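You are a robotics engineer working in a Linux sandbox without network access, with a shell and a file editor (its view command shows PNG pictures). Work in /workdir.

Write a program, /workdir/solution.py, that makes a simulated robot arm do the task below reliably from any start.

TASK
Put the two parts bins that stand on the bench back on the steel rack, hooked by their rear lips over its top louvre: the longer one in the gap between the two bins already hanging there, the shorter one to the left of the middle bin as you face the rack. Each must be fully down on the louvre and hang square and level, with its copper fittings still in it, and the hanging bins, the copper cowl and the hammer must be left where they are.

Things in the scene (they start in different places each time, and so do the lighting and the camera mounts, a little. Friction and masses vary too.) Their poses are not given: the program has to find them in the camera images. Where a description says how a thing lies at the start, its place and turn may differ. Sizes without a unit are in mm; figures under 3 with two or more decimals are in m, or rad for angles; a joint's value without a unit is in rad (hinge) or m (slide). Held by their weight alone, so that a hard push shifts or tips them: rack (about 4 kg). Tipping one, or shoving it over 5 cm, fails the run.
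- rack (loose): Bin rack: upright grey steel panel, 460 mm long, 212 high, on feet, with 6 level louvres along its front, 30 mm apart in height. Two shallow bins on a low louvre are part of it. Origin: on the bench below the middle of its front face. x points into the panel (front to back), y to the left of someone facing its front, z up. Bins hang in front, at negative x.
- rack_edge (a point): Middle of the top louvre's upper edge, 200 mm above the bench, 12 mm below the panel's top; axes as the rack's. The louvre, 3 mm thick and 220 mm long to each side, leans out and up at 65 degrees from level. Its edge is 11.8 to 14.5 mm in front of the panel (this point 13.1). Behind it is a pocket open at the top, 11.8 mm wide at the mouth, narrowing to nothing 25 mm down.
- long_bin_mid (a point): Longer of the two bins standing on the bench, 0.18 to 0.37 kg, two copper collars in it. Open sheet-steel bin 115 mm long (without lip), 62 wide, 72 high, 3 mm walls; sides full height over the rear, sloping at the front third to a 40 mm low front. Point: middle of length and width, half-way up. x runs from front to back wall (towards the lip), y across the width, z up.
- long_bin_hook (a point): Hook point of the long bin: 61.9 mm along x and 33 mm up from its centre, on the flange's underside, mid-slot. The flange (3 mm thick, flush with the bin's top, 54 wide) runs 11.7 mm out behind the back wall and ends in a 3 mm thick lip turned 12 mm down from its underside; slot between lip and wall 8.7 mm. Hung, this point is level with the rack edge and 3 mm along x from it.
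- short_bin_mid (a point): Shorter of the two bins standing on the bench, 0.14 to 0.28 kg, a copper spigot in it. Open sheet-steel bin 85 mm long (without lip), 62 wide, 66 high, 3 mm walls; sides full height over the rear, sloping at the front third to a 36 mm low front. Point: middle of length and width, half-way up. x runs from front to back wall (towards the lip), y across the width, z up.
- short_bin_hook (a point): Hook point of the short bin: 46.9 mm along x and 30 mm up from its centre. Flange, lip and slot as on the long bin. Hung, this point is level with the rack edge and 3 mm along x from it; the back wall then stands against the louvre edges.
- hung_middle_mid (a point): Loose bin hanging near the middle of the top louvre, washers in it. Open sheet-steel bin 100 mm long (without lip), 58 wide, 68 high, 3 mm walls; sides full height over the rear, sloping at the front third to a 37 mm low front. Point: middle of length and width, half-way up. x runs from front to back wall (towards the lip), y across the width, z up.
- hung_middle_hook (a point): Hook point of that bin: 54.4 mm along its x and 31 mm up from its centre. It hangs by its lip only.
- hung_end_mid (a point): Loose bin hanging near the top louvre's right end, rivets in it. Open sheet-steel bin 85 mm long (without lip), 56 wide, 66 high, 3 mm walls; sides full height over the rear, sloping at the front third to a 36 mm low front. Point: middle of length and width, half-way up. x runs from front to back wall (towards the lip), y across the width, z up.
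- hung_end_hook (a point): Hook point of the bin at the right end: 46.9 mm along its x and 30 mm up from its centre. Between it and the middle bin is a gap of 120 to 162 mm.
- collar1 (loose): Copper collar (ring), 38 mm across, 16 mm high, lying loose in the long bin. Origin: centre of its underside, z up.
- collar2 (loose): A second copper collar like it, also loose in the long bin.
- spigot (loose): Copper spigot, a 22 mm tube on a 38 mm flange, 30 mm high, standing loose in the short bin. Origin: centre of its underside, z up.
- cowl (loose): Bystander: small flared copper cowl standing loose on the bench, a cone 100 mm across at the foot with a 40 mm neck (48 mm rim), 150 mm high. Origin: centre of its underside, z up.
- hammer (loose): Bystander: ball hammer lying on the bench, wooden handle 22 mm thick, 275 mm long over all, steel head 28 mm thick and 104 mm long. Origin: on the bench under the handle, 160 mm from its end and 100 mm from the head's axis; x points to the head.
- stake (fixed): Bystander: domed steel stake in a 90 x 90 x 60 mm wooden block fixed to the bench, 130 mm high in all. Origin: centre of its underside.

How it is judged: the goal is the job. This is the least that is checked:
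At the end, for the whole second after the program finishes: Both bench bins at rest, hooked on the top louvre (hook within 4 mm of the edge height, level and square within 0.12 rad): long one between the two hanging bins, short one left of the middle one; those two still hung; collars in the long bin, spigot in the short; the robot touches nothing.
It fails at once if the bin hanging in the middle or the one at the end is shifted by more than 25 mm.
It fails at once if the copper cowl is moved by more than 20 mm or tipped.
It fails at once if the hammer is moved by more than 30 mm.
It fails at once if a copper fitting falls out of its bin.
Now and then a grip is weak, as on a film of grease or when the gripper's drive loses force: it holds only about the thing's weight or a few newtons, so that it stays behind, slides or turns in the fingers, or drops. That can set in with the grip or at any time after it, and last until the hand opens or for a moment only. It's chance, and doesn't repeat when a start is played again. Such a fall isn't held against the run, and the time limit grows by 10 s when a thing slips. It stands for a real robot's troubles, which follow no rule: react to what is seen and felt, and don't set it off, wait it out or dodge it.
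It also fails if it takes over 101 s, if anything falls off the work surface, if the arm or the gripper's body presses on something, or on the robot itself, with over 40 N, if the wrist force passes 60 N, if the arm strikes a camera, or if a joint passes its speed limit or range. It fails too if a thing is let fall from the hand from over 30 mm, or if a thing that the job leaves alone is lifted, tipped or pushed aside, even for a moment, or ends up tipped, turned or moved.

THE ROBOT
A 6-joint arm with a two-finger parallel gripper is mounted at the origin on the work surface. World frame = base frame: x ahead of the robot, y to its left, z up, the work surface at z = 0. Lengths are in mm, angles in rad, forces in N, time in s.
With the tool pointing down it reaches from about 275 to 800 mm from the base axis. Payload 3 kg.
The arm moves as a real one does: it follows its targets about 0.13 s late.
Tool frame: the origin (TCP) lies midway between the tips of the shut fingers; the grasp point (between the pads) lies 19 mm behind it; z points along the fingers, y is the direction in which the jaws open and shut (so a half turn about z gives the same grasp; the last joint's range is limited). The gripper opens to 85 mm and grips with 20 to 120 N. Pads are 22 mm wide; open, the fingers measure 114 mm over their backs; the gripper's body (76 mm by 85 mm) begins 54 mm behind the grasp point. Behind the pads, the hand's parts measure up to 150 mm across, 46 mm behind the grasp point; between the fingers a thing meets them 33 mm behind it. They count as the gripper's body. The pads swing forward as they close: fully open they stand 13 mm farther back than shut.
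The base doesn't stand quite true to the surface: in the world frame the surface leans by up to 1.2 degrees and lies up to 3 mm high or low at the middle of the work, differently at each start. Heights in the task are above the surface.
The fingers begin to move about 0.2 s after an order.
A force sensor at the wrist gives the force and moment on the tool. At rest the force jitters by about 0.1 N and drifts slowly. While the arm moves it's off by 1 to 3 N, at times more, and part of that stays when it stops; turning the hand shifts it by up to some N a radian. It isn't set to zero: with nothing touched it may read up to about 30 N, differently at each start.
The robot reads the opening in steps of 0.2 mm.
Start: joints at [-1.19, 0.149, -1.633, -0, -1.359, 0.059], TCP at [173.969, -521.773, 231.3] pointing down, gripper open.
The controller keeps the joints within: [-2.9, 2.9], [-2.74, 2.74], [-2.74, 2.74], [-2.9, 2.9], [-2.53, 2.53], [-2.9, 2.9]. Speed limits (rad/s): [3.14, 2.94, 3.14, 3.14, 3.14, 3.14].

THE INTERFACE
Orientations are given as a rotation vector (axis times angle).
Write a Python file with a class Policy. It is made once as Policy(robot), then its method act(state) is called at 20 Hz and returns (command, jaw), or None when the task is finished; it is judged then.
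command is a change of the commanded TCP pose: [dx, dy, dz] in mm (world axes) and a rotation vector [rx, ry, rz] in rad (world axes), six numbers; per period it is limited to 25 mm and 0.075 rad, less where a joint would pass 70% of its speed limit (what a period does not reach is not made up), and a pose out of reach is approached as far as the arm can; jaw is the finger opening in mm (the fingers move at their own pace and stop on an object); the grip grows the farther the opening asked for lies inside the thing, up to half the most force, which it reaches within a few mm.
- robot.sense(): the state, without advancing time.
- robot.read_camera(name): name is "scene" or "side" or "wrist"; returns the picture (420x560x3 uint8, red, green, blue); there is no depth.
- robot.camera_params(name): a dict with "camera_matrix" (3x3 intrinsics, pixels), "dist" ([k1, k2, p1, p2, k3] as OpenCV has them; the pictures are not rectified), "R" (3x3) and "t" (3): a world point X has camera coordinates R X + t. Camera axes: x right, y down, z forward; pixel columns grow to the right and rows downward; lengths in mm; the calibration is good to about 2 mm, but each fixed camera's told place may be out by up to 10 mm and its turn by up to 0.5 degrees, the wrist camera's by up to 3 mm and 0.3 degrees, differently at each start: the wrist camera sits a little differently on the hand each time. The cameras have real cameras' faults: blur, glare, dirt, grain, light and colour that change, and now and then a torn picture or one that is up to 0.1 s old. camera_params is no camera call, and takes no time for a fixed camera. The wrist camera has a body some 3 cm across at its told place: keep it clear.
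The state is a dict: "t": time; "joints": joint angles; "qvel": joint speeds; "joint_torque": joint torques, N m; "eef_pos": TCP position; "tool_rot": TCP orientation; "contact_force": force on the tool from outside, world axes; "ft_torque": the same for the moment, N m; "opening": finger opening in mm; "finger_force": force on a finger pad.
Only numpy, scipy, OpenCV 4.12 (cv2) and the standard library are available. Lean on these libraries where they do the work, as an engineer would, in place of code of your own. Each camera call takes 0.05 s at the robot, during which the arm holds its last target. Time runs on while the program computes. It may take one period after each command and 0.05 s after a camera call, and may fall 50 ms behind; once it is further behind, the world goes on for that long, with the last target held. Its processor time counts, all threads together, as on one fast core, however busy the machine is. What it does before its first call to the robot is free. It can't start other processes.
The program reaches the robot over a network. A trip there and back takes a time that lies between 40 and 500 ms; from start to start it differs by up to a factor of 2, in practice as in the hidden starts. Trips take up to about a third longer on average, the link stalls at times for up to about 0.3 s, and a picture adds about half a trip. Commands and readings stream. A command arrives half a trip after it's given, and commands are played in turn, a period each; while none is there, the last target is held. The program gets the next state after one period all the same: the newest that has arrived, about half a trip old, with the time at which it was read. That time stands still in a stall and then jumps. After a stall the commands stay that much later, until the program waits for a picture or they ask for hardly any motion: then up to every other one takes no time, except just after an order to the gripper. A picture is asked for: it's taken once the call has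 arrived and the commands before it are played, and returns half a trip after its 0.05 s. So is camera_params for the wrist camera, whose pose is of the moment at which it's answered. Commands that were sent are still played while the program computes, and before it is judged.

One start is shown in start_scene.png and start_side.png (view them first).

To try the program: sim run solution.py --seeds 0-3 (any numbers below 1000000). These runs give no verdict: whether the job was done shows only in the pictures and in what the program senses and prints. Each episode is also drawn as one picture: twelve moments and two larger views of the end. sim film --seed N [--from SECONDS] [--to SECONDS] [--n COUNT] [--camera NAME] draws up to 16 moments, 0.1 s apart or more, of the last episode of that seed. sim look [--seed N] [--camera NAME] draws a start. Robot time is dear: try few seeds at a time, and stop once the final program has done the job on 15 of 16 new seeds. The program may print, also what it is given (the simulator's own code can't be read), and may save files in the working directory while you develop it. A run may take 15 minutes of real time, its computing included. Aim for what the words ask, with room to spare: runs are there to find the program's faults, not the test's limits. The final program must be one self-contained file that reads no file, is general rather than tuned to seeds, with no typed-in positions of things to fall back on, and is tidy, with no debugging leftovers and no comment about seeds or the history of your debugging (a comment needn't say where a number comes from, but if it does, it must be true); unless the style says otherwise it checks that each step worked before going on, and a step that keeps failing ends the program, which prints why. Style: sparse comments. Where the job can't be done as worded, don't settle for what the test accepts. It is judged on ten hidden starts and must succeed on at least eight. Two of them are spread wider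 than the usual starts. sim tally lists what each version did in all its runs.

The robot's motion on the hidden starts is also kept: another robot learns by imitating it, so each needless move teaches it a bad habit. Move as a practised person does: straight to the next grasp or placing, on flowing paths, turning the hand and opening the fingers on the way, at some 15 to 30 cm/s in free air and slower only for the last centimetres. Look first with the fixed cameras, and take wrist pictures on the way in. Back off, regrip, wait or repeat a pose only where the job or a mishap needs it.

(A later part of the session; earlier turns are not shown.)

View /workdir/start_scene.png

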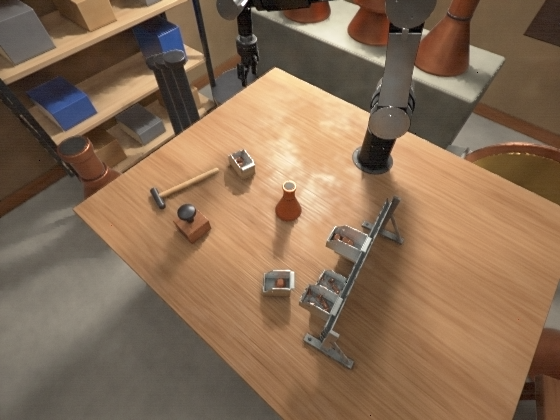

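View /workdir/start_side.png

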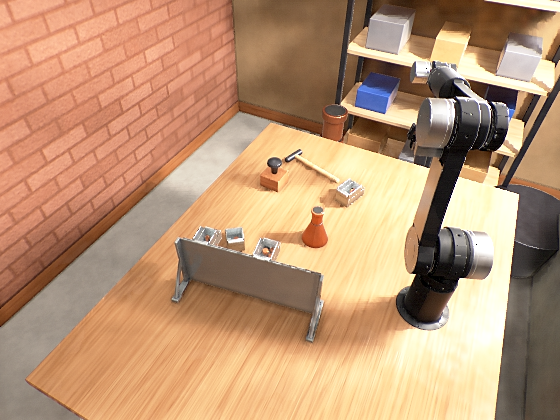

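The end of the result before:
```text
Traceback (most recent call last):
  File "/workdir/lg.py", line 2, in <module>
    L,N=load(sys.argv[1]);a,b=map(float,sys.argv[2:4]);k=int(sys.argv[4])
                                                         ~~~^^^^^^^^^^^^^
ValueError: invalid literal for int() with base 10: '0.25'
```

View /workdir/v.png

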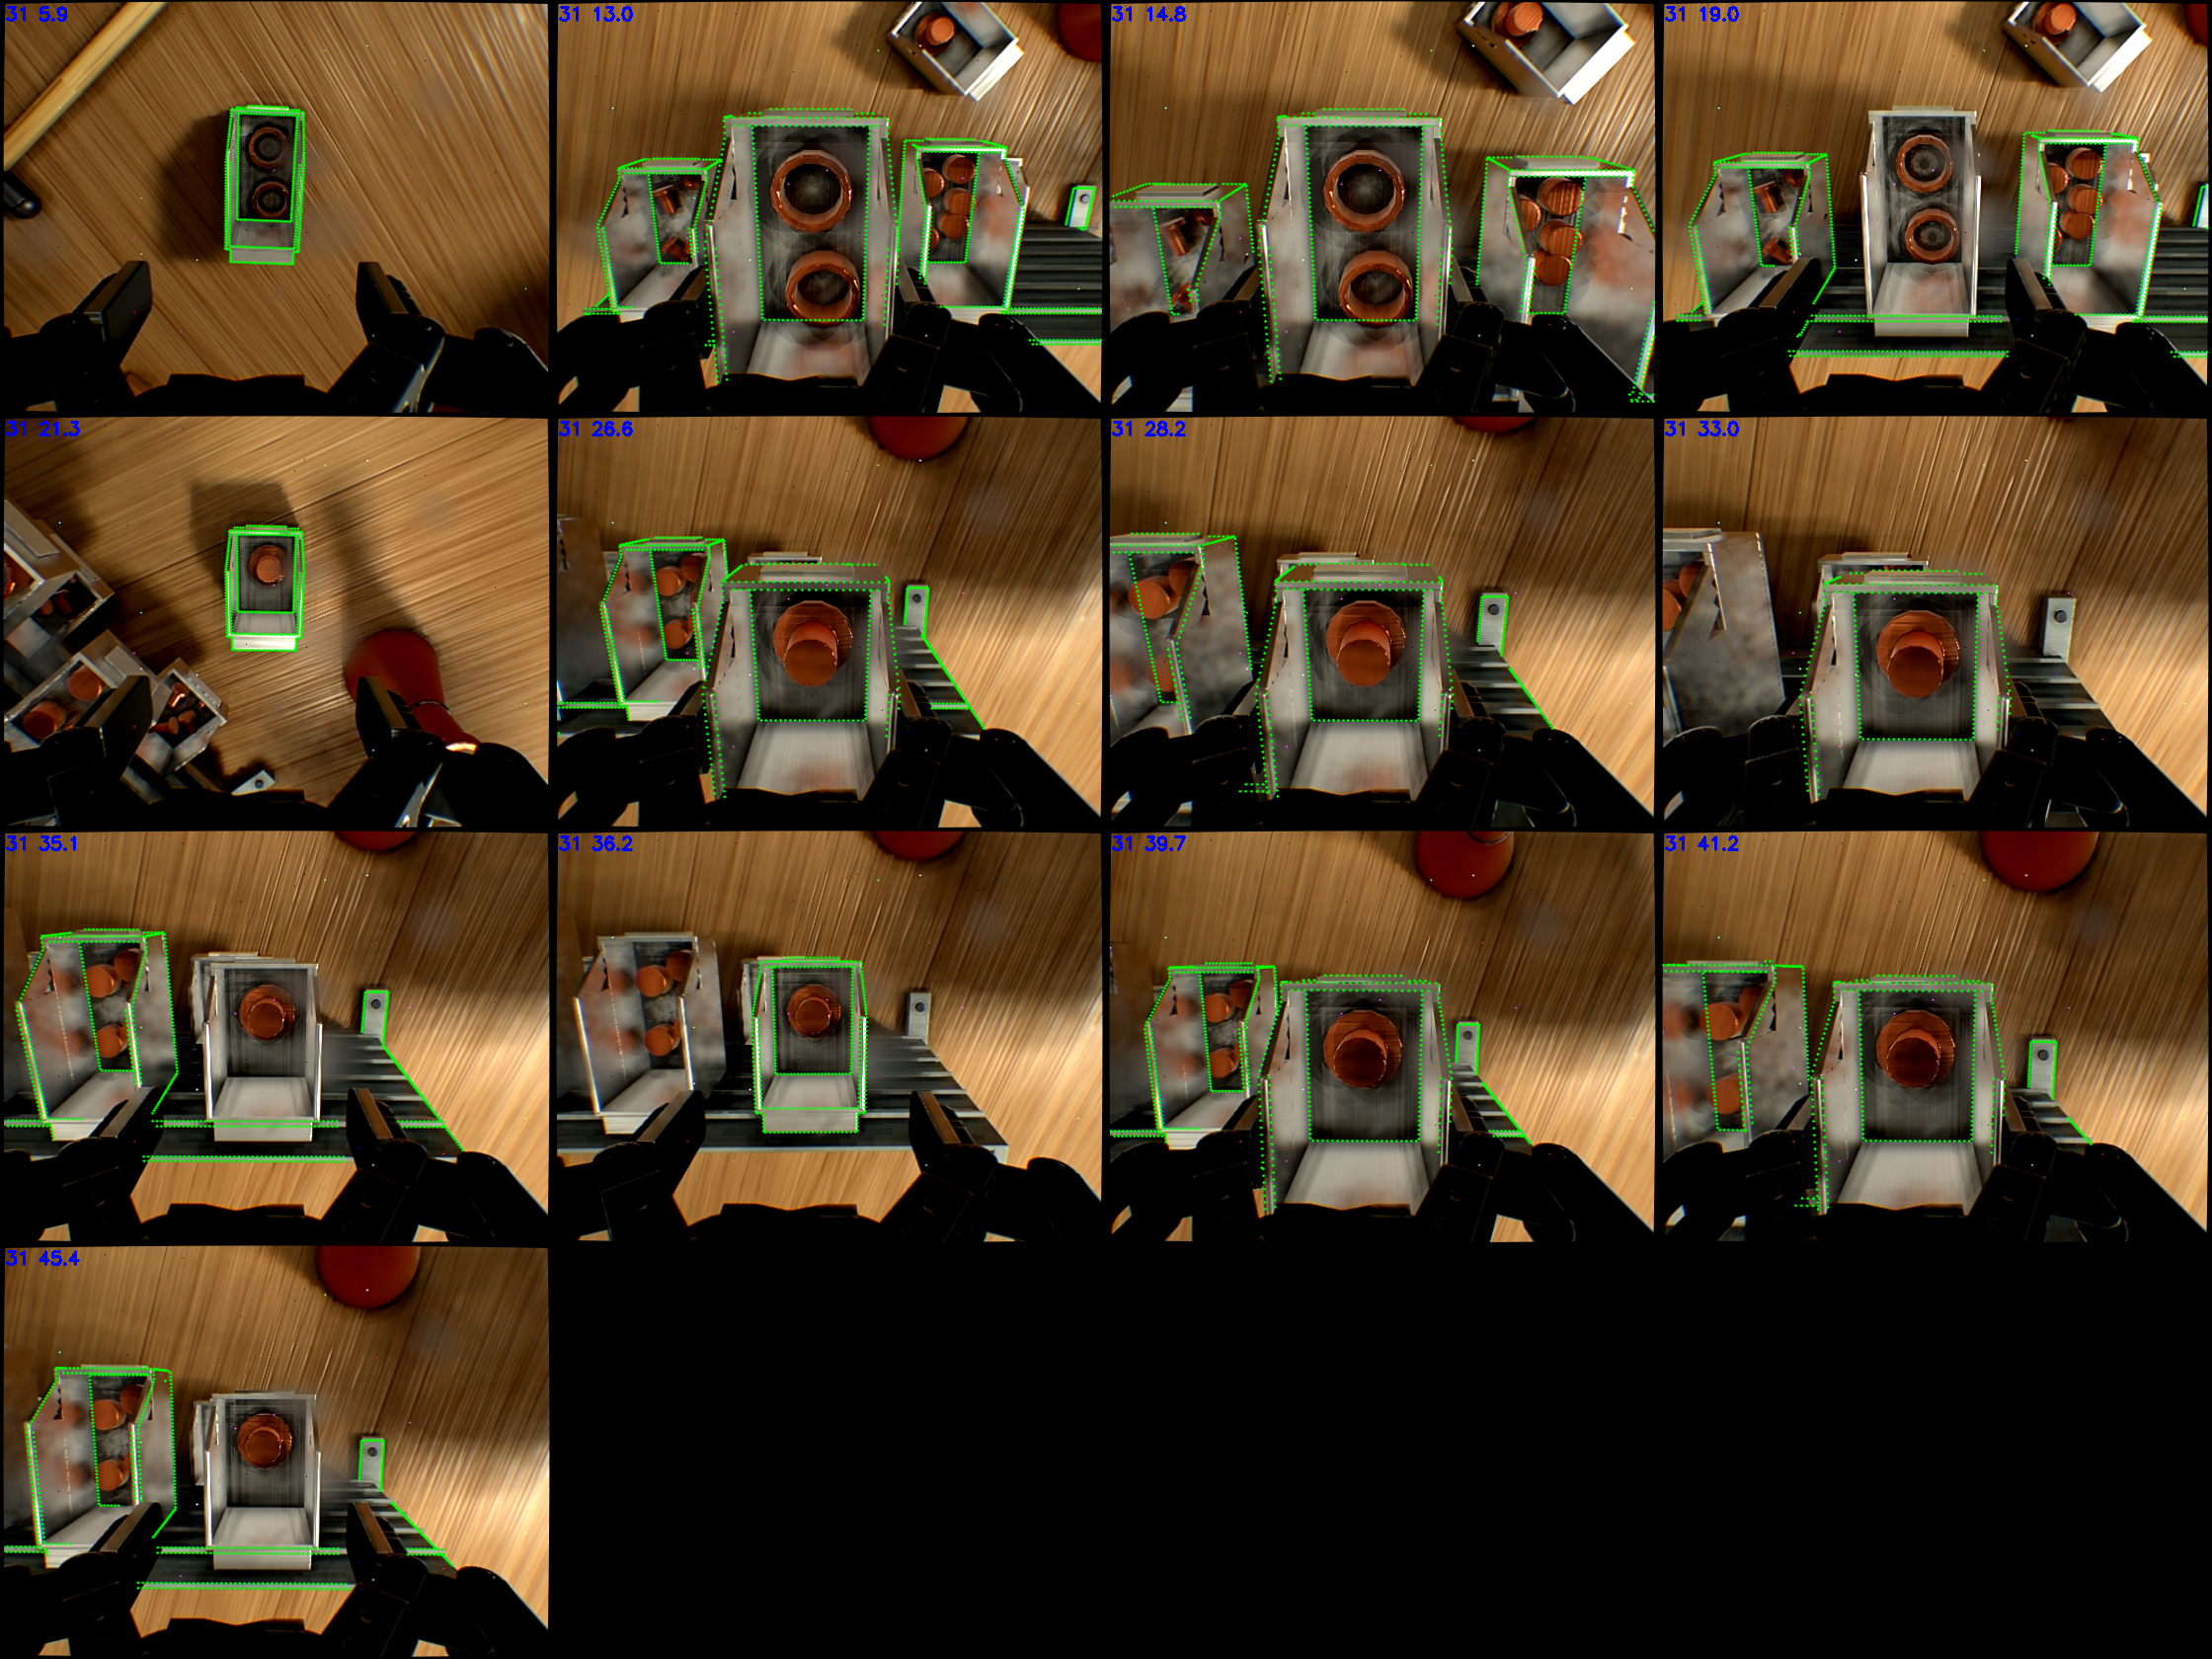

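```bash
cd /workdir && cat lg.py; python3 lg.py 31 22.5 34 2; ls d/s1005* ; python3 lg.py 1005 22 36 2
```

```text
from show import *
L,N=load(sys.argv[1]);a,b=map(float,sys.argv[2:4]);k=int(sys.argv[4])
for st,tg,j in L[::k]:
    if a<st['t']<b: print('%.2f'%st['t'],st['eef_pos'].round(1),tg[:3].round(1),j,'%.1f %.1f'%(st['opening'],st['finger_force']),st['contact_force'].round(1),st['ft_torque'].round(2))
22.53 [559.7  48.7 100.4] [559.4  48.8  31.3] 82.0 81.9 0.0 [-7.7 -1.   0.7] [-0.02  0.07  0.1 ]
22.62 [559.6  48.5  80.3] [559.4  48.8  28.3] 82.0 81.9 0.0 [-7.6 -1.2 -0.1] [-0.01  0.08  0.11]
22.72 [559.3  48.4  60.2] [559.4  48.8  28.6] 70.0 81.9 0.0 [-6.3 -0.1 -0.7] [-0.01  0.06  0.12]
22.82 [559.1  48.4  44.6] [559.4  48.8  29.8] 65.0 81.9 0.0 [-6.7 -1.4  0.1] [0.01 0.09 0.1 ]
22.92 [559.3  48.4  36. ] [559.4  48.8  31. ] 60.0 81.9 0.0 [-7.  -1.9  0.9] [-0.    0.07  0.11]
23.02 [559.4  48.4  30.9] [559.4  48.8  32.2] 55.0 81.9 0.0 [-7.5 -1.4 -0. ] [0.02 0.08 0.11]
23.11 [559.5  48.4  29.3] [559.4  48.8  32.8] 52.0 81.9 0.0 [-7.2 -1.4  0.3] [-0.    0.09  0.1 ]
23.23 [559.6  48.4  29.3] [559.4  48.8  32.8] 52.0 81.9 0.0 [-7.  -1.7  0.9] [-0.02  0.06  0.1 ]
23.32 [559.6  48.5  29.3] [559.4  48.8  32.8] 52.0 70.7 0.0 [-6.6 -1.8  1.2] [-0.03  0.04  0.11]
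23.43 [559.5  48.4  29.2] [559.4  48.8  32.8] 52.0 62.7 0.0 [-7.  -2.2  0.2] [-0.05  0.08  0.1 ]
23.50 [559.5  48.4  29.7] [559.4  48.8  34. ] 52.0 61.3 63.7 [-6.  -2.   5.1] [ 0.19 -0.23  0.06]
23.61 [559.3  48.4  29.7] [559.4  48.8  39.7] 52.0 61.3 63.9 [-5.4 -1.7  4.7] [ 0.22 -0.32  0.08]
23.73 [558.1  48.2  29.9] [559.4  48.8  51. ] 52.0 61.6 30.9 [-7.  -1.6 -1.3] [-0.02  0.06  0.11]
23.82 [558.2  48.2  30.8] [559.4  48.8  67.9] 52.0 61.8 25.8 [-7.4 -1.3 -1.4] [-0.    0.06  0.11]
23.87 [558.3  48.3  31.3] [559.4  48.8  90.5] 52.0 61.8 25.6 [-7.  -1.1 -1.2] [-0.01  0.07  0.09]
24.02 [557.7  48.2  34.3] [559.4  48.8 116.6] 52.0 61.8 25.6 [-7.  -1.4 -1.1] [-0.01  0.05  0.12]
24.10 [556.3  48.   38.9] [559.4  48.8 143.1] 52.0 61.8 25.6 [-7.4 -1.7 -1.5] [-0.    0.11  0.1 ]
24.23 [556.8  48.   56.2] [559.4  48.8 169.6] 52.0 61.8 25.6 [-7.2 -1.4 -2.1] [-0.01  0.05  0.09]
24.31 [557.8  48.2  70.8] [559.4  48.8 195.3] 52.0 61.8 25.6 [-6.1 -1.9 -2.3] [0.01 0.04 0.11]
24.42 [558.1  48.2  95.9] [559.2  49.  217. ] 52.0 61.8 25.6 [-5.3  0.1 -2.2] [-0.    0.07  0.1 ]
24.51 [558.3  48.2 119.7] [557.9  50.3 234. ] 52.0 61.8 25.6 [-7.8 -1.3 -2.6] [-0.    0.07  0.08]
24.61 [558.6  48.3 146.5] [555.1  53.1 247.7] 52.0 61.8 25.6 [-7.3 -1.3 -0.6] [0.02 0.06 0.1 ]
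24.68 [558.7  48.3 164.2] [550.7  57.4 258. ] 52.0 61.8 25.6 [-6.7 -1.4 -0.7] [0.01 0.06 0.11]
24.80 [558.8  48.3 196.2] [544.9  63.2 264.7] 52.0 61.8 25.6 [-7.6 -3.6 -0.8] [-0.    0.06  0.11]
24.92 [558.4  48.3 221. ] [537.8  70.2 267.9] 52.0 61.8 25.6 [-7.1 -2.4  0.3] [-0.    0.08  0.12]
25.00 [557.3  48.1 234.9] [529.3  78.7 268.3] 52.0 61.8 25.6 [-6.1 -2.8 -0.9] [-0.    0.03  0.1 ]
25.09 [554.8  48.5 247.3] [518.7  89.2 267.8] 52.0 61.8 25.6 [-7.  -2.9 -1.6] [-0.05  0.04  0.1 ]
25.23 [548.9  54.3 260.3] [506.9 100.8 267.1] 52.0 61.8 25.6 [-7.3 -1.8 -1.8] [-0.02  0.09  0.11]
25.29 [546.2  58.4 266. ] [495.1 112.5 266.5] 52.0 61.8 25.6 [-7.  -2.1 -1.4] [-0.03  0.09  0.12]
25.40 [541.1  66.4 273. ] [483.3 124.1 265.9] 52.0 61.8 25.6 [-7.6 -1.8 -2.3] [-0.01  0.03  0.12]
25.52 [529.6  77.5 273.4] [472.2 135.2 265.3] 52.0 61.8 25.6 [-6.5 -1.2 -1. ] [0.01 0.08 0.1 ]
25.62 [520.3  85.9 272.9] [463.2 144.1 264.8] 52.0 61.8 25.6 [-6.  -1.8  0.1] [-0.06  0.02  0.11]
25.73 [509.1  95.9 272.2] [456.7 150.5 264.4] 52.0 61.8 25.6 [-6.1 -0.  -1. ] [-0.05  0.04  0.12]
25.79 [500.8 103.4 271.7] [452.9 154.3 264.2] 52.0 61.8 25.6 [-5.1 -1.2 -1.4] [-0.04  0.06  0.11]
25.90 [488.3 116.2 271.1] [451.5 155.7 264.1] 52.0 61.8 25.6 [-4.7 -2.2 -1.5] [-0.05  0.04  0.1 ]
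26.02 [474.5 130.1 270.5] [451.4 155.8 264.1] 52.0 61.8 25.6 [-5.7 -1.7 -2.4] [-0.01  0.07  0.09]
26.10 [467.5 137.1 270.2] [451.4 155.8 264.1] 52.0 61.8 25.6 [-5.7 -1.8 -1.3] [-0.02  0.08  0.11]
26.84 [451.5 155.3 265.7] [451.6 155.8 262.9] 52.0 61.8 25.6 [-5.4 -2.5 -1.1] [-0.03  0.05  0.11]
26.94 [451.5 155.4 265.6] [452.4 156.  257.3] 52.0 61.8 25.6 [-5.4 -2.6 -1.3] [-0.05  0.06  0.1 ]
27.03 [451.4 155.5 265.5] [453.6 156.7 246. ] 52.0 61.8 25.6 [-5.1 -2.5 -1.3] [-0.05  0.04  0.09]
27.14 [451.4 155.6 265.4] [454.5 158.2 229.2] 52.0 61.8 25.6 [-5.  -2.5 -1.3] [-0.05  0.06  0.11]
27.26 [451.6 155.7 265. ] [454.4 160.3 210.8] 52.0 61.8 25.6 [-5.2 -3.1 -1.2] [-0.06  0.05  0.07]
27.32 [451.9 156.2 263.8] [454.2 162.1 197.1] 52.0 61.8 25.6 [-5.6 -2.8 -1.1] [-0.08  0.07  0.1 ]
27.43 [452.8 157.6 256.6] [454.  163.1 188.8] 52.0 61.8 25.6 [-5.1 -3.4 -1.3] [-0.05  0.05  0.09]
27.52 [453.6 159.  243.9] [454.  163.5 185.7] 52.0 61.8 25.6 [-6.  -2.6 -1.2] [-0.04  0.04  0.09]
27.61 [454.1 159.9 229.1] [454.  163.5 185.5] 52.0 61.8 25.6 [-5.2 -2.5 -2. ] [-0.05  0.05  0.09]
27.73 [454.1 160.2 208.1] [454.  163.5 185.5] 52.0 61.8 25.6 [-4.9 -2.3 -2.2] [-0.07  0.04  0.09]
28.33 [454.3 163.2 186.3] [454.2 164.2 185. ] 52.0 61.8 25.6 [-5.2 -2.7 -1.2] [-0.07  0.05  0.1 ]
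28.44 [454.3 163.3 186.3] [454.6 165.5 183.1] 52.0 61.8 25.6 [-5.1 -2.4 -1.1] [-0.05  0.03  0.1 ]
28.56 [454.3 163.3 186.3] [454.7 166.  180.2] 52.0 61.8 25.6 [-4.9 -2.5 -1.1] [-0.06  0.04  0.09]
28.65 [454.3 163.3 186.3] [454.7 166.1 177.2] 52.0 61.8 25.6 [-5.2 -2.4 -1. ] [-0.05  0.05  0.09]
28.76 [454.3 163.8 186.2] [454.8 166.2 174.2] 52.0 61.8 25.6 [-5.5 -2.2 -1.2] [-0.06  0.07  0.08]
28.86 [454.4 164.7 185.3] [454.7 166.5 171.2] 52.0 61.8 25.6 [-5.4 -2.6 -1. ] [-0.07  0.05  0.1 ]
28.92 [454.4 165.4 184.1] [454.6 167.1 168.3] 52.0 61.8 25.6 [-4.8 -2.5 -0.8] [-0.05  0.04  0.09]
29.04 [454.2 166.3 180.3] [454.4 167.9 165.5] 52.0 61.8 25.6 [-4.6 -3.  -0.6] [-0.04  0.05  0.11]
29.10 [454.2 166.4 178.6] [454.3 168.4 163.8] 52.0 61.8 25.6 [-4.3 -2.7 -1.8] [-0.05  0.06  0.08]
29.24 [454.4 166.6 174.5] [454.3 168.5 163.3] 52.0 61.8 25.6 [-4.7 -2.8 -1.4] [-0.06  0.04  0.09]
29.36 [454.4 167.  171.1] [454.3 168.5 162.9] 52.0 61.8 25.6 [-5.4 -3.  -1.4] [-0.06  0.05  0.09]
29.44 [454.3 167.5 168.7] [454.3 168.5 162.4] 52.0 61.8 25.6 [-4.8 -2.6 -1. ] [-0.07  0.06  0.08]
29.55 [454.2 168.2 165.9] [454.3 168.5 162. ] 52.0 61.8 25.8 [-4.3 -4.6  1. ] [-0.35 -0.07  0.09]
29.62 [454.2 168.5 164.9] [454.4 168.4 161.7] 52.0 61.8 25.6 [-4.6 -5.   2.2] [-0.39  0.04  0.12]
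29.76 [454.3 168.8 164. ] [454.4 168.4 161.4] 52.0 61.8 25.6 [-5.4 -3.9  2.5] [-0.22  0.13  0.14]
29.82 [454.4 168.7 163.8] [454.4 168.4 161.1] 52.0 61.8 25.6 [-5.4 -2.9  2. ] [-0.    0.11  0.13]
29.94 [454.5 168.6 163.2] [454.4 168.4 160.7] 52.0 61.8 25.6 [-5.2 -2.9  2.3] [-0.05  0.04  0.11]
30.02 [454.5 168.5 162.9] [454.4 168.4 160.4] 52.0 61.8 25.6 [-4.9 -2.9  2.3] [-0.04  0.03  0.1 ]
30.15 [454.4 168.4 162.3] [454.4 168.4 160.1] 52.0 61.8 25.5 [-4.2 -3.   1.1] [-0.05 -0.07  0.11]
30.25 [454.4 168.4 161.9] [454.4 168.4 159.7] 52.0 61.8 25.6 [-4.4 -2.9  2.5] [-0.08 -0.04  0.12]
30.36 [454.4 168.4 161.7] [454.4 168.4 159.4] 52.0 61.8 25.6 [-4.8 -2.8  2.9] [-0.09  0.02  0.12]
30.45 [454.4 168.4 161.4] [454.4 168.4 159.1] 52.0 61.8 25.6 [-4.5 -2.9  3.4] [-0.02  0.04  0.12]
30.54 [454.4 168.4 161.1] [454.4 168.4 158.8] 52.0 61.8 25.6 [-5.  -2.9  3.2] [-0.01 -0.01  0.11]
30.65 [454.4 168.4 160.7] [454.4 168.4 158.5] 52.0 61.8 25.6 [-4.7 -2.6  3.2] [ 0.   -0.03  0.12]
30.76 [454.5 168.4 160.3] [454.4 168.4 158.2] 52.0 61.8 25.6 [-4.7 -2.4  3.1] [-0.   -0.04  0.11]
30.84 [454.5 168.4 160. ] [454.4 168.4 158. ] 52.0 61.8 25.6 [-4.1 -2.2  3.4] [ 0.02 -0.08  0.12]
30.92 [454.5 168.4 159.8] [454.5 168.4 157.7] 52.0 61.8 25.6 [-4.4 -2.2  3.5] [ 0.   -0.11  0.12]
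30.93 [454.5 168.4 159.8] [454.5 168.4 157.5] 52.0 61.8 25.6 [-4.4 -2.3  3.3] [ 0.03 -0.09  0.09]
31.14 [454.5 168.4 159.1] [454.5 168.4 157.2] 52.0 61.8 25.6 [-3.8 -2.1  3. ] [ 0.   -0.15  0.11]
31.26 [454.5 168.4 158.8] [454.5 168.4 156.9] 52.0 61.8 25.6 [-3.8 -2.2  3. ] [ 0.05 -0.16  0.08]
31.35 [454.5 168.4 158.6] [454.5 168.4 156.6] 52.0 61.8 25.6 [-4.1 -2.   3.3] [ 0.04 -0.17  0.1 ]
31.43 [454.5 168.4 158.3] [454.5 168.4 156.3] 52.0 61.8 25.6 [-3.6 -2.1  3.4] [ 0.05 -0.18  0.09]
31.51 [454.5 168.4 158.1] [454.5 168.4 156. ] 52.0 61.8 25.6 [-3.5 -1.9  3.3] [ 0.06 -0.2   0.08]
31.67 [454.5 168.4 157.6] [454.5 168.4 155.8] 52.0 61.8 25.6 [-3.6 -1.6  3.5] [ 0.08 -0.25  0.07]
31.75 [454.5 168.4 157.4] [454.5 168.4 155.5] 52.0 61.8 25.6 [-3.2 -1.7  3.4] [ 0.08 -0.25  0.07]
31.83 [454.5 168.4 157.1] [454.5 168.4 155.2] 52.0 61.8 25.6 [-3.2 -1.8  3.7] [ 0.07 -0.27  0.06]
31.96 [454.5 168.4 156.8] [454.5 168.4 154.9] 52.0 61.8 25.6 [-3.2 -1.8  3.5] [ 0.09 -0.29  0.06]
32.05 [454.5 168.4 156.5] [454.5 168.4 154.6] 52.0 61.8 25.6 [-2.7 -2.   3.8] [ 0.1  -0.31  0.05]
32.16 [454.5 168.4 156.2] [454.5 168.4 154.3] 52.0 61.8 25.6 [-2.5 -1.5  3.1] [ 0.09 -0.32  0.04]
32.23 [454.5 168.4 156. ] [454.5 168.4 154. ] 52.0 61.8 25.6 [-2.5 -1.5  3.6] [ 0.09 -0.33  0.01]
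32.35 [454.5 168.4 155.6] [454.5 168.4 153.7] 52.0 61.8 25.6 [-2.5 -1.7  3.5] [ 0.1  -0.35  0.04]
32.46 [454.5 168.4 155.3] [454.5 168.4 153.7] 52.0 61.8 25.6 [-2.6 -2.   3.7] [ 0.1  -0.36  0.02]
32.56 [454.5 168.4 155. ] [454.5 168.4 153.7] 75.0 61.8 25.6 [-2.6 -1.9  3.5] [ 0.11 -0.38  0.04]
33.31 [454.5 168.4 154.3] [454.5 168.4 153.7] 75.0 61.8 25.6 [-2.6 -1.8  3.8] [ 0.12 -0.41  0.04]
33.42 [454.5 168.4 154.3] [454.5 168.4 153.7] 75.0 61.8 25.6 [-2.9 -1.9  3.9] [ 0.12 -0.41  0.04]
33.52 [454.5 168.4 154.3] [454.5 168.4 154.9] 75.0 61.8 25.6 [-2.7 -2.1  3.6] [ 0.14 -0.41  0.05]
33.58 [454.5 168.4 154.3] [454.5 168.4 159.8] 75.0 61.8 25.6 [-2.7 -2.1  3.8] [ 0.14 -0.41  0.04]
33.69 [454.5 168.4 154.3] [454.5 168.4 167.6] 75.0 61.8 25.6 [-2.8 -2.   3.8] [ 0.13 -0.41  0.04]
33.83 [453.9 168.2 153.7] [454.5 168.4 180. ] 75.0 74.8 0.0 [-5.1 -2.2  0.4] [-0.02  0.05  0.11]
33.92 [453.9 168.2 153.7] [454.5 168.4 197.5] 75.0 75.0 0.0 [-5.  -2.5  1. ] [-0.02  0.05  0.09]
d/s1005.pkl
22.74 [416.1 142.4 265.4] [416.1 142.8 264.2] 52.0 61.3 67.9 [ 6.6 -1.2 -3.5] [0.06 0.36 0.19]
22.80 [416.1 142.4 265.4] [416.6 143.  260.8] 52.0 61.3 67.9 [ 6.5 -1.  -3.7] [0.06 0.35 0.22]
22.94 [416.1 142.5 265.5] [417.4 143.5 253.4] 52.0 61.3 67.9 [ 6.6 -1.  -3.5] [0.06 0.34 0.21]
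23.04 [416.1 142.5 265.5] [418.1 144.6 240.5] 52.0 61.3 67.9 [ 6.8 -0.9 -3.5] [0.06 0.34 0.21]
23.12 [416.1 142.5 265.5] [417.9 146.6 222.9] 52.0 61.3 67.9 [ 6.6 -0.9 -3.7] [0.08 0.32 0.19]
23.23 [416.4 142.1 265.8] [417.3 148.7 206.3] 52.0 61.3 67.9 [ 6.3 -0.9 -3.8] [0.09 0.39 0.21]
23.32 [418.9 141.4 265.2] [416.8 150.1 195. ] 52.0 61.3 67.9 [ 6.8 -1.7 -2.6] [0.04 0.32 0.18]
23.43 [420.1 142.6 256.6] [416.6 150.8 189.3] 52.0 61.3 67.9 [ 6.2 -1.1 -3.3] [0.12 0.35 0.18]
23.54 [420.2 144.8 240.3] [416.5 150.9 188.1] 52.0 61.3 67.9 [ 6.9  0.2 -4.4] [0.19 0.39 0.17]
23.64 [419.6 147.2 223.6] [416.5 150.9 188.1] 52.0 61.3 67.9 [ 7.1 -0.9 -3.5] [0.17 0.42 0.16]
23.72 [419.2 148.5 212.3] [416.5 151.1 187.9] 52.0 61.3 67.9 [ 6.8 -0.6 -4.2] [0.22 0.4  0.15]
24.41 [416.7 150.8 188.9] [416.  152.3 186.7] 52.0 61.3 67.9 [ 6.4 -1.3 -3.5] [0.19 0.39 0.16]
24.49 [416.7 150.7 188.8] [415.4 154.1 184.6] 52.0 61.3 67.9 [ 6.3 -1.3 -3.5] [0.21 0.39 0.15]
24.60 [416.6 150.7 188.7] [414.9 155.5 182.1] 52.0 61.3 67.9 [ 6.4 -1.5 -3.3] [0.2  0.37 0.15]
24.68 [416.6 150.7 188.7] [414.6 156.2 179.3] 52.0 61.3 67.9 [ 6.2 -1.5 -3.3] [0.21 0.39 0.17]
24.80 [416.5 151.3 188.1] [414.6 156.3 176.3] 52.0 61.3 67.9 [ 6.6 -1.5 -3.5] [0.18 0.38 0.16]
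24.89 [416.  152.5 186.7] [414.5 156.4 173.3] 52.0 61.3 67.9 [ 6.8 -1.1 -3.3] [0.2  0.41 0.15]
25.00 [415.3 154.1 184.5] [414.5 156.7 170.4] 52.0 61.3 67.9 [ 6.8 -0.9 -3.4] [0.19 0.41 0.15]
25.07 [415.  155.1 182.6] [414.3 157.1 167.5] 52.0 61.3 67.9 [ 6.4 -0.9 -3.7] [0.21 0.41 0.14]
25.19 [414.6 156.  179.3] [414.1 157.8 164.6] 52.0 61.3 67.9 [ 6.1 -0.7 -3.5] [0.23 0.38 0.14]
25.31 [414.6 156.2 175.8] [413.9 158.5 162.2] 52.0 61.3 67.9 [ 6.9 -0.3 -3.1] [0.18 0.41 0.15]
25.39 [414.6 156.2 173.4] [413.8 158.8 161.4] 52.0 61.3 67.9 [ 7.1 -1.5 -3.4] [0.21 0.42 0.17]
25.48 [414.5 156.4 170.7] [413.8 158.8 160.9] 52.0 61.3 67.9 [ 6.6 -1.5 -3.5] [0.22 0.38 0.15]
25.57 [414.4 156.8 168.3] [413.8 158.8 160.5] 52.0 61.3 67.9 [ 6.9 -1.3 -3.3] [0.2  0.42 0.15]
25.65 [414.3 157.5 166. ] [413.8 158.8 160.1] 52.0 61.3 67.9 [ 5.7  2.1 -1.1] [0.72 0.64 0.14]
25.80 [414.1 158.9 162.9] [413.7 158.9 159.8] 52.0 61.3 68.1 [5.3 4.5 0.3] [1.1  0.76 0.1 ]
25.89 [414.  159.1 162.4] [413.7 159.  159.7] 75.0 61.3 68.7 [4.3 2.5 6. ] [0.82 0.95 0.1 ]
25.99 [414.  159.1 162.3] [413.7 159.  159.7] 75.0 61.3 68.9 [3.8 2.3 7.3] [0.84 0.97 0.1 ]
26.09 [414.1 159.1 162.3] [413.7 159.  159.7] 75.0 61.3 69.3 [ 1.7  1.7 10.5] [0.67 1.35 0.11]
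26.20 [414.1 159.2 162.2] [413.7 159.  160.9] 75.0 61.3 69.5 [ 0.9  0.8 13.4] [0.58 1.48 0.14]
26.29 [414.1 159.2 162.2] [413.7 159.  166. ] 75.0 61.3 69.8 [ 0.   0.8 15.6] [0.52 1.61 0.14]
26.30 [414.1 159.2 162.2] [413.7 159.  174.4] 75.0 61.3 69.8 [ 0.2  0.5 15.4] [0.52 1.62 0.14]
26.48 [414.4 159.  161.1] [413.7 159.  187.7] 75.0 70.7 0.0 [ 6.9 -1.6 -1.6] [0.11 0.35 0.14]
26.57 [413.9 158.6 160.2] [413.7 159.  206.1] 75.0 75.0 0.0 [ 6.7 -0.9 -1.5] [0.16 0.4  0.14]
26.68 [413.9 158.6 160.2] [413.7 159.  223.5] 75.0 75.0 0.0 [ 6.6 -1.1 -1.3] [0.15 0.39 0.17]
26.81 [413.9 158.6 160.2] [413.7 159.  235.3] 75.0 75.0 0.0 [ 7.  -0.9 -1.6] [0.16 0.37 0.18]
26.90 [411.5 157.1 160.7] [413.7 159.  241.2] 75.0 75.0 0.0 [ 6.9 -1.7 -2.7] [0.16 0.42 0.17]
27.00 [411.1 156.5 169.1] [413.7 159.  242.4] 75.0 75.0 0.0 [ 6.6 -1.1 -1.7] [0.12 0.4  0.16]
27.10 [412.9 157.2 185.4] [413.7 159.  242.4] 75.0 75.0 0.0 [ 6.8  0.  -1.7] [0.15 0.42 0.16]
27.18 [413.7 157.3 199.5] [413.8 158.8 242.4] 82.0 75.0 0.0 [ 6.7 -0.1 -2.2] [0.15 0.4  0.15]
27.97 [413.7 158.6 242.7] [415.1 156.9 242.1] 82.0 75.0 0.0 [ 6.5 -1.2 -1.3] [0.15 0.39 0.16]
28.07 [413.8 158.6 242.8] [418.7 151.6 241.2] 82.0 75.0 0.0 [ 6.9 -1.2 -1.1] [0.17 0.4  0.15]
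28.17 [413.8 158.7 242.9] [424.7 142.7 239.8] 82.0 75.0 0.0 [ 6.9 -1.2 -1.1] [0.13 0.39 0.16]
28.26 [413.8 158.7 242.9] [433.2 130.3 237.8] 82.0 75.0 0.0 [ 6.8 -1.1 -1.4] [0.14 0.38 0.14]
28.37 [413.7 158.8 242.9] [443.6 115.  235.3] 82.0 76.4 0.0 [ 7.  -1.1 -0.7] [0.14 0.39 0.16]
28.47 [414.4 156.7 242.7] [454.5  98.9 232.7] 82.0 81.9 0.0 [ 6.4 -0.5 -1.4] [0.18 0.41 0.15]
28.54 [416.9 152.2 242.5] [465.5  82.8 230.1] 82.0 81.9 0.0 [ 6.3 -0.1 -1. ] [0.18 0.41 0.14]
28.68 [425.9 139.7 242. ] [476.4  66.7 227.5] 82.0 81.9 0.0 [ 6.2 -0.8 -1.5] [0.2  0.4  0.15]
28.73 [430.9 132.4 241.9] [487.4  50.5 224.9] 82.0 81.9 0.0 [ 6.5  0.5 -1.5] [0.17 0.38 0.17]
28.84 [441.1 118.  240.4] [498.3  34.4 222.3] 82.0 81.9 0.0 [ 5.8 -0.9 -2.2] [0.17 0.39 0.19]
28.97 [454.3  99.1 237.4] [509.3  18.3 219.7] 82.0 81.9 0.0 [ 6.3 -0.7 -0.7] [0.14 0.38 0.17]
29.07 [465.4  83.2 234.9] [520.2   2.2 217.1] 82.0 81.9 0.0 [ 6.5 -0.7 -1.6] [0.15 0.4  0.18]
29.17 [476.5  67.2 232.5] [530.6 -13.1 214.6] 82.0 81.9 0.0 [ 5.1 -1.6 -1.6] [0.18 0.37 0.16]
29.26 [486.7  52.5 230.2] [539.1 -25.5 212.6] 82.0 81.9 0.0 [ 5.4 -2.6 -0.5] [0.12 0.4  0.16]
29.38 [499.6  33.8 227.4] [545.1 -34.4 211.2] 82.0 81.9 0.0 [ 5.6 -2.2  0.2] [0.17 0.37 0.17]
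29.47 [510.1  19.2 225.1] [548.7 -39.7 210.3] 82.0 81.9 0.0 [ 6.5 -3.3 -0.7] [0.18 0.4  0.18]
29.56 [521.    4.7 222.9] [550.  -41.6 210. ] 82.0 81.9 0.0 [ 7.2 -2.6 -1.4] [0.17 0.44 0.16]
29.67 [533.4 -11.1 220.3] [550.1 -41.8 210. ] 82.0 81.9 0.0 [ 7.4 -3.6 -0.7] [0.17 0.37 0.14]
29.77 [541.4 -23.  218.2] [550.1 -41.8 210. ] 82.0 81.9 0.0 [ 6.5 -3.7 -0.6] [0.17 0.39 0.14]
30.48 [550.  -41.7 210.6] [550.1 -41.7 208.8] 82.0 81.9 0.0 [ 7.6 -3.1 -1. ] [0.19 0.43 0.13]
30.57 [550.  -41.9 210.5] [550.2 -41.4 203.4] 82.0 81.9 0.0 [ 7.2 -3.2 -1.3] [0.21 0.4  0.13]
30.68 [550.4 -42.  210.9] [550.4 -40.8 192.4] 82.0 81.9 0.0 [ 7.1 -2.9 -0.8] [0.2  0.41 0.12]
30.75 [550.5 -42.  210.9] [550.7 -39.9 175.9] 82.0 81.9 0.0 [ 7.  -3.1 -1.2] [0.19 0.39 0.13]
30.87 [550.4 -42.  210.7] [551.  -38.6 154.1] 82.0 81.9 0.0 [ 6.9 -2.8 -1. ] [0.2  0.38 0.12]
30.98 [550.6 -42.  209.5] [551.3 -37.5 128.8] 82.0 81.9 0.0 [ 6.3 -3.3 -0.8] [0.21 0.43 0.1 ]
31.07 [552.9 -42.1 203.8] [551.5 -36.9 102.9] 82.0 81.9 0.0 [ 6.9 -3.4 -0.6] [0.2  0.41 0.12]
31.17 [552.4 -42.  188.9] [551.6 -36.7  78.7] 82.0 81.9 0.0 [ 7.2 -3.  -0.5] [0.19 0.41 0.09]
31.27 [551.  -42.  170.5] [551.6 -36.7  59.4] 82.0 81.9 0.0 [ 7.  -3.2 -0.6] [0.18 0.38 0.11]
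31.38 [551.5 -42.  154.6] [551.6 -36.7  45.5] 82.0 81.9 0.0 [ 7.2 -2.1  0.3] [0.18 0.41 0.11]
31.42 [552.  -42.  145.7] [551.6 -36.7  36.4] 82.0 81.9 0.0 [ 6.8 -3.5  0.4] [0.19 0.38 0.11]
31.57 [552.  -41.5 105.6] [551.6 -36.7  31.3] 82.0 81.9 0.0 [ 7.4 -3.6  0.5] [0.2  0.41 0.11]
31.66 [551.7 -41.2  85.2] [551.6 -36.7  30.1] 82.0 81.9 0.0 [ 6.4 -2.5 -1.7] [0.17 0.39 0.11]
31.77 [551.3 -41.1  61.5] [551.6 -36.7  31.3] 67.5 81.9 0.0 [ 7.5 -2.7 -1.1] [0.2  0.41 0.14]
31.88 [551.2 -41.   47.1] [551.6 -36.7  32.5] 62.5 81.9 0.0 [ 7.1 -2.8 -1.6] [0.2  0.4  0.08]
31.94 [551.3 -40.2  40.3] [551.6 -36.7  33.7] 57.5 81.9 0.0 [ 7.1 -3.3 -1.5] [0.2  0.39 0.11]
32.02 [551.4 -39.2  35.1] [551.6 -36.7  34.9] 52.5 81.9 0.0 [ 6.9 -3.5 -1.3] [0.22 0.38 0.1 ]
32.12 [551.5 -38.1  31.7] [551.6 -36.7  34.9] 52.0 81.9 0.0 [ 7.  -2.8 -1.3] [0.19 0.39 0.12]
32.22 [551.6 -37.4  31.3] [551.6 -36.7  34.9] 52.0 81.9 0.0 [ 7. -3. -1.] [0.19 0.4  0.09]
32.22 [551.6 -37.4  31.3] [551.6 -36.7  34.9] 52.0 81.9 0.0 [ 7. -3. -1.] [0.19 0.4  0.09]
32.35 [551.6 -37.1  31.3] [551.6 -36.7  34.9] 52.0 70.7 0.0 [ 6.8 -3.  -1.1] [0.2  0.38 0.11]
32.35 [551.6 -37.1  31.3] [551.6 -36.7  34.9] 52.0 70.7 0.0 [ 6.8 -3.  -1.1] [0.2  0.38 0.11]
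32.73 [550.5 -36.8  32.5] [551.6 -36.7  36.2] 52.0 61.3 65.5 [ 6.8 -2.8 -4.7] [0.21 0.39 0.11]
32.83 [550.8 -36.8  33.7] [551.6 -36.7  42.1] 52.0 61.3 65.4 [ 6.4 -2.9 -4.1] [0.2  0.39 0.12]
32.90 [550.9 -36.8  34.2] [551.6 -36.7  53.7] 52.0 61.3 65.5 [ 6.8 -3.3 -4.3] [0.22 0.38 0.11]
32.98 [551.  -36.8  34.5] [551.6 -36.7  71.1] 52.0 61.3 65.5 [ 6.6 -3.3 -4.7] [0.23 0.39 0.12]
33.12 [551.  -36.8  34.8] [551.6 -36.7  94.3] 52.0 61.3 65.5 [ 6.9 -3.1 -4.9] [0.22 0.39 0.1 ]
33.23 [550.9 -36.8  34.9] [551.6 -36.7 120.9] 52.0 61.3 65.5 [ 7.1 -3.  -4.6] [0.22 0.38 0.11]
33.32 [550.6 -36.8  35.7] [551.6 -36.7 147.8] 52.0 61.3 65.5 [ 7.4 -2.8 -4.6] [0.21 0.36 0.09]
33.42 [549.2 -36.8  39.3] [551.6 -36.7 174.7] 52.0 61.3 65.5 [ 6.8 -3.3 -4.9] [0.2  0.35 0.11]
33.53 [548.5 -36.8  51.2] [551.6 -36.7 200.2] 52.0 61.3 65.5 [ 5.7 -2.9 -4. ] [0.2  0.42 0.11]
33.60 [549.5 -36.8  62.5] [551.7 -36.1 221.1] 52.0 61.3 65.5 [ 7.5 -2.5 -5. ] [0.21 0.4  0.12]
33.72 [550.3 -36.8  87.5] [552.4 -33.5 237.7] 52.0 61.3 65.5 [ 7.7 -2.  -5.9] [0.2  0.39 0.09]
33.83 [550.5 -36.8 115.2] [553.7 -28.4 250.8] 52.0 61.3 65.5 [ 7.8 -2.7 -3.6] [0.22 0.4  0.13]
33.86 [550.6 -36.8 124.2] [555.7 -20.7 260.5] 52.0 61.3 65.5 [ 6.7 -4.  -4.9] [0.23 0.38 0.1 ]
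34.02 [550.9 -36.8 167.1] [558.2 -10.7 266.4] 52.0 61.3 65.6 [ 6.1 -3.6 -5.3] [0.21 0.39 0.12]
34.12 [551.  -36.8 195.2] [561.4   1.7 268.9] 52.0 61.3 65.6 [ 7.6 -1.8 -2.3] [0.21 0.4  0.11]
34.22 [551.2 -36.7 215.8] [565.4  17.5 268.9] 52.0 61.3 65.6 [ 6.2 -3.6 -2.7] [0.16 0.4  0.11]
34.33 [551.8 -34.2 236.4] [570.1  35.9 268.6] 52.0 61.3 65.6 [ 6.8 -3.8 -2.5] [0.19 0.39 0.1 ]
34.41 [552.6 -30.9 246.9] [574.9  54.6 268.2] 52.0 61.3 65.6 [ 7.6 -2.9 -4. ] [0.17 0.4  0.11]
34.52 [554.5 -23.7 258.8] [579.7  73.3 267.9] 52.0 61.3 65.6 [ 7.  -2.9 -4.7] [0.16 0.37 0.09]
34.60 [556.5 -16.3 266.2] [584.5  92.1 267.5] 52.0 61.3 65.6 [ 6.9 -3.  -4.1] [0.18 0.39 0.11]
34.71 [559.7  -4.3 273.9] [589.3 110.8 267.1] 52.0 61.3 65.6 [ 7.4 -2.2 -3.9] [0.16 0.42 0.14]
34.82 [563.8  11.1 276.1] [594.1 129.5 266.8] 52.0 61.3 65.6 [ 6.4 -3.9 -3.6] [0.18 0.41 0.15]
34.91 [567.8  27.2 275.8] [598.9 148.3 266.4] 52.0 61.3 65.6 [ 6.5 -3.8 -3.5] [0.17 0.39 0.16]
35.02 [573.3  48.9 275.3] [603.5 166.1 266.1] 52.0 61.3 65.6 [ 5.2 -2.9 -2.9] [0.14 0.36 0.15]
35.11 [577.4  64.5 275. ] [607.2 180.6 265.8] 52.0 61.3 65.6 [ 6.8 -2.2 -3.9] [0.14 0.36 0.18]
35.23 [583.   86.4 274.7] [609.8 191.  265.6] 52.0 61.3 65.6 [ 6.7 -1.7 -4.1] [0.12 0.35 0.18]
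35.33 [587.8 105.1 274.5] [611.4 197.2 265.5] 52.0 61.3 65.6 [ 7.3 -2.4 -5.1] [0.11 0.37 0.2 ]
35.38 [590.3 114.5 274.4] [612.  199.4 265.4] 52.0 61.3 65.6 [ 6.6 -2.1 -4.4] [0.12 0.33 0.19]
35.52 [597.5 142.5 274. ] [612.1 199.6 265.4] 52.0 61.3 65.6 [ 7.1 -1.6 -3.4] [0.12 0.32 0.18]
35.62 [602.1 160.5 273.7] [612.1 199.6 265.4] 52.0 61.3 65.6 [ 6.7 -1.2 -5.7] [0.14 0.33 0.2 ]
```

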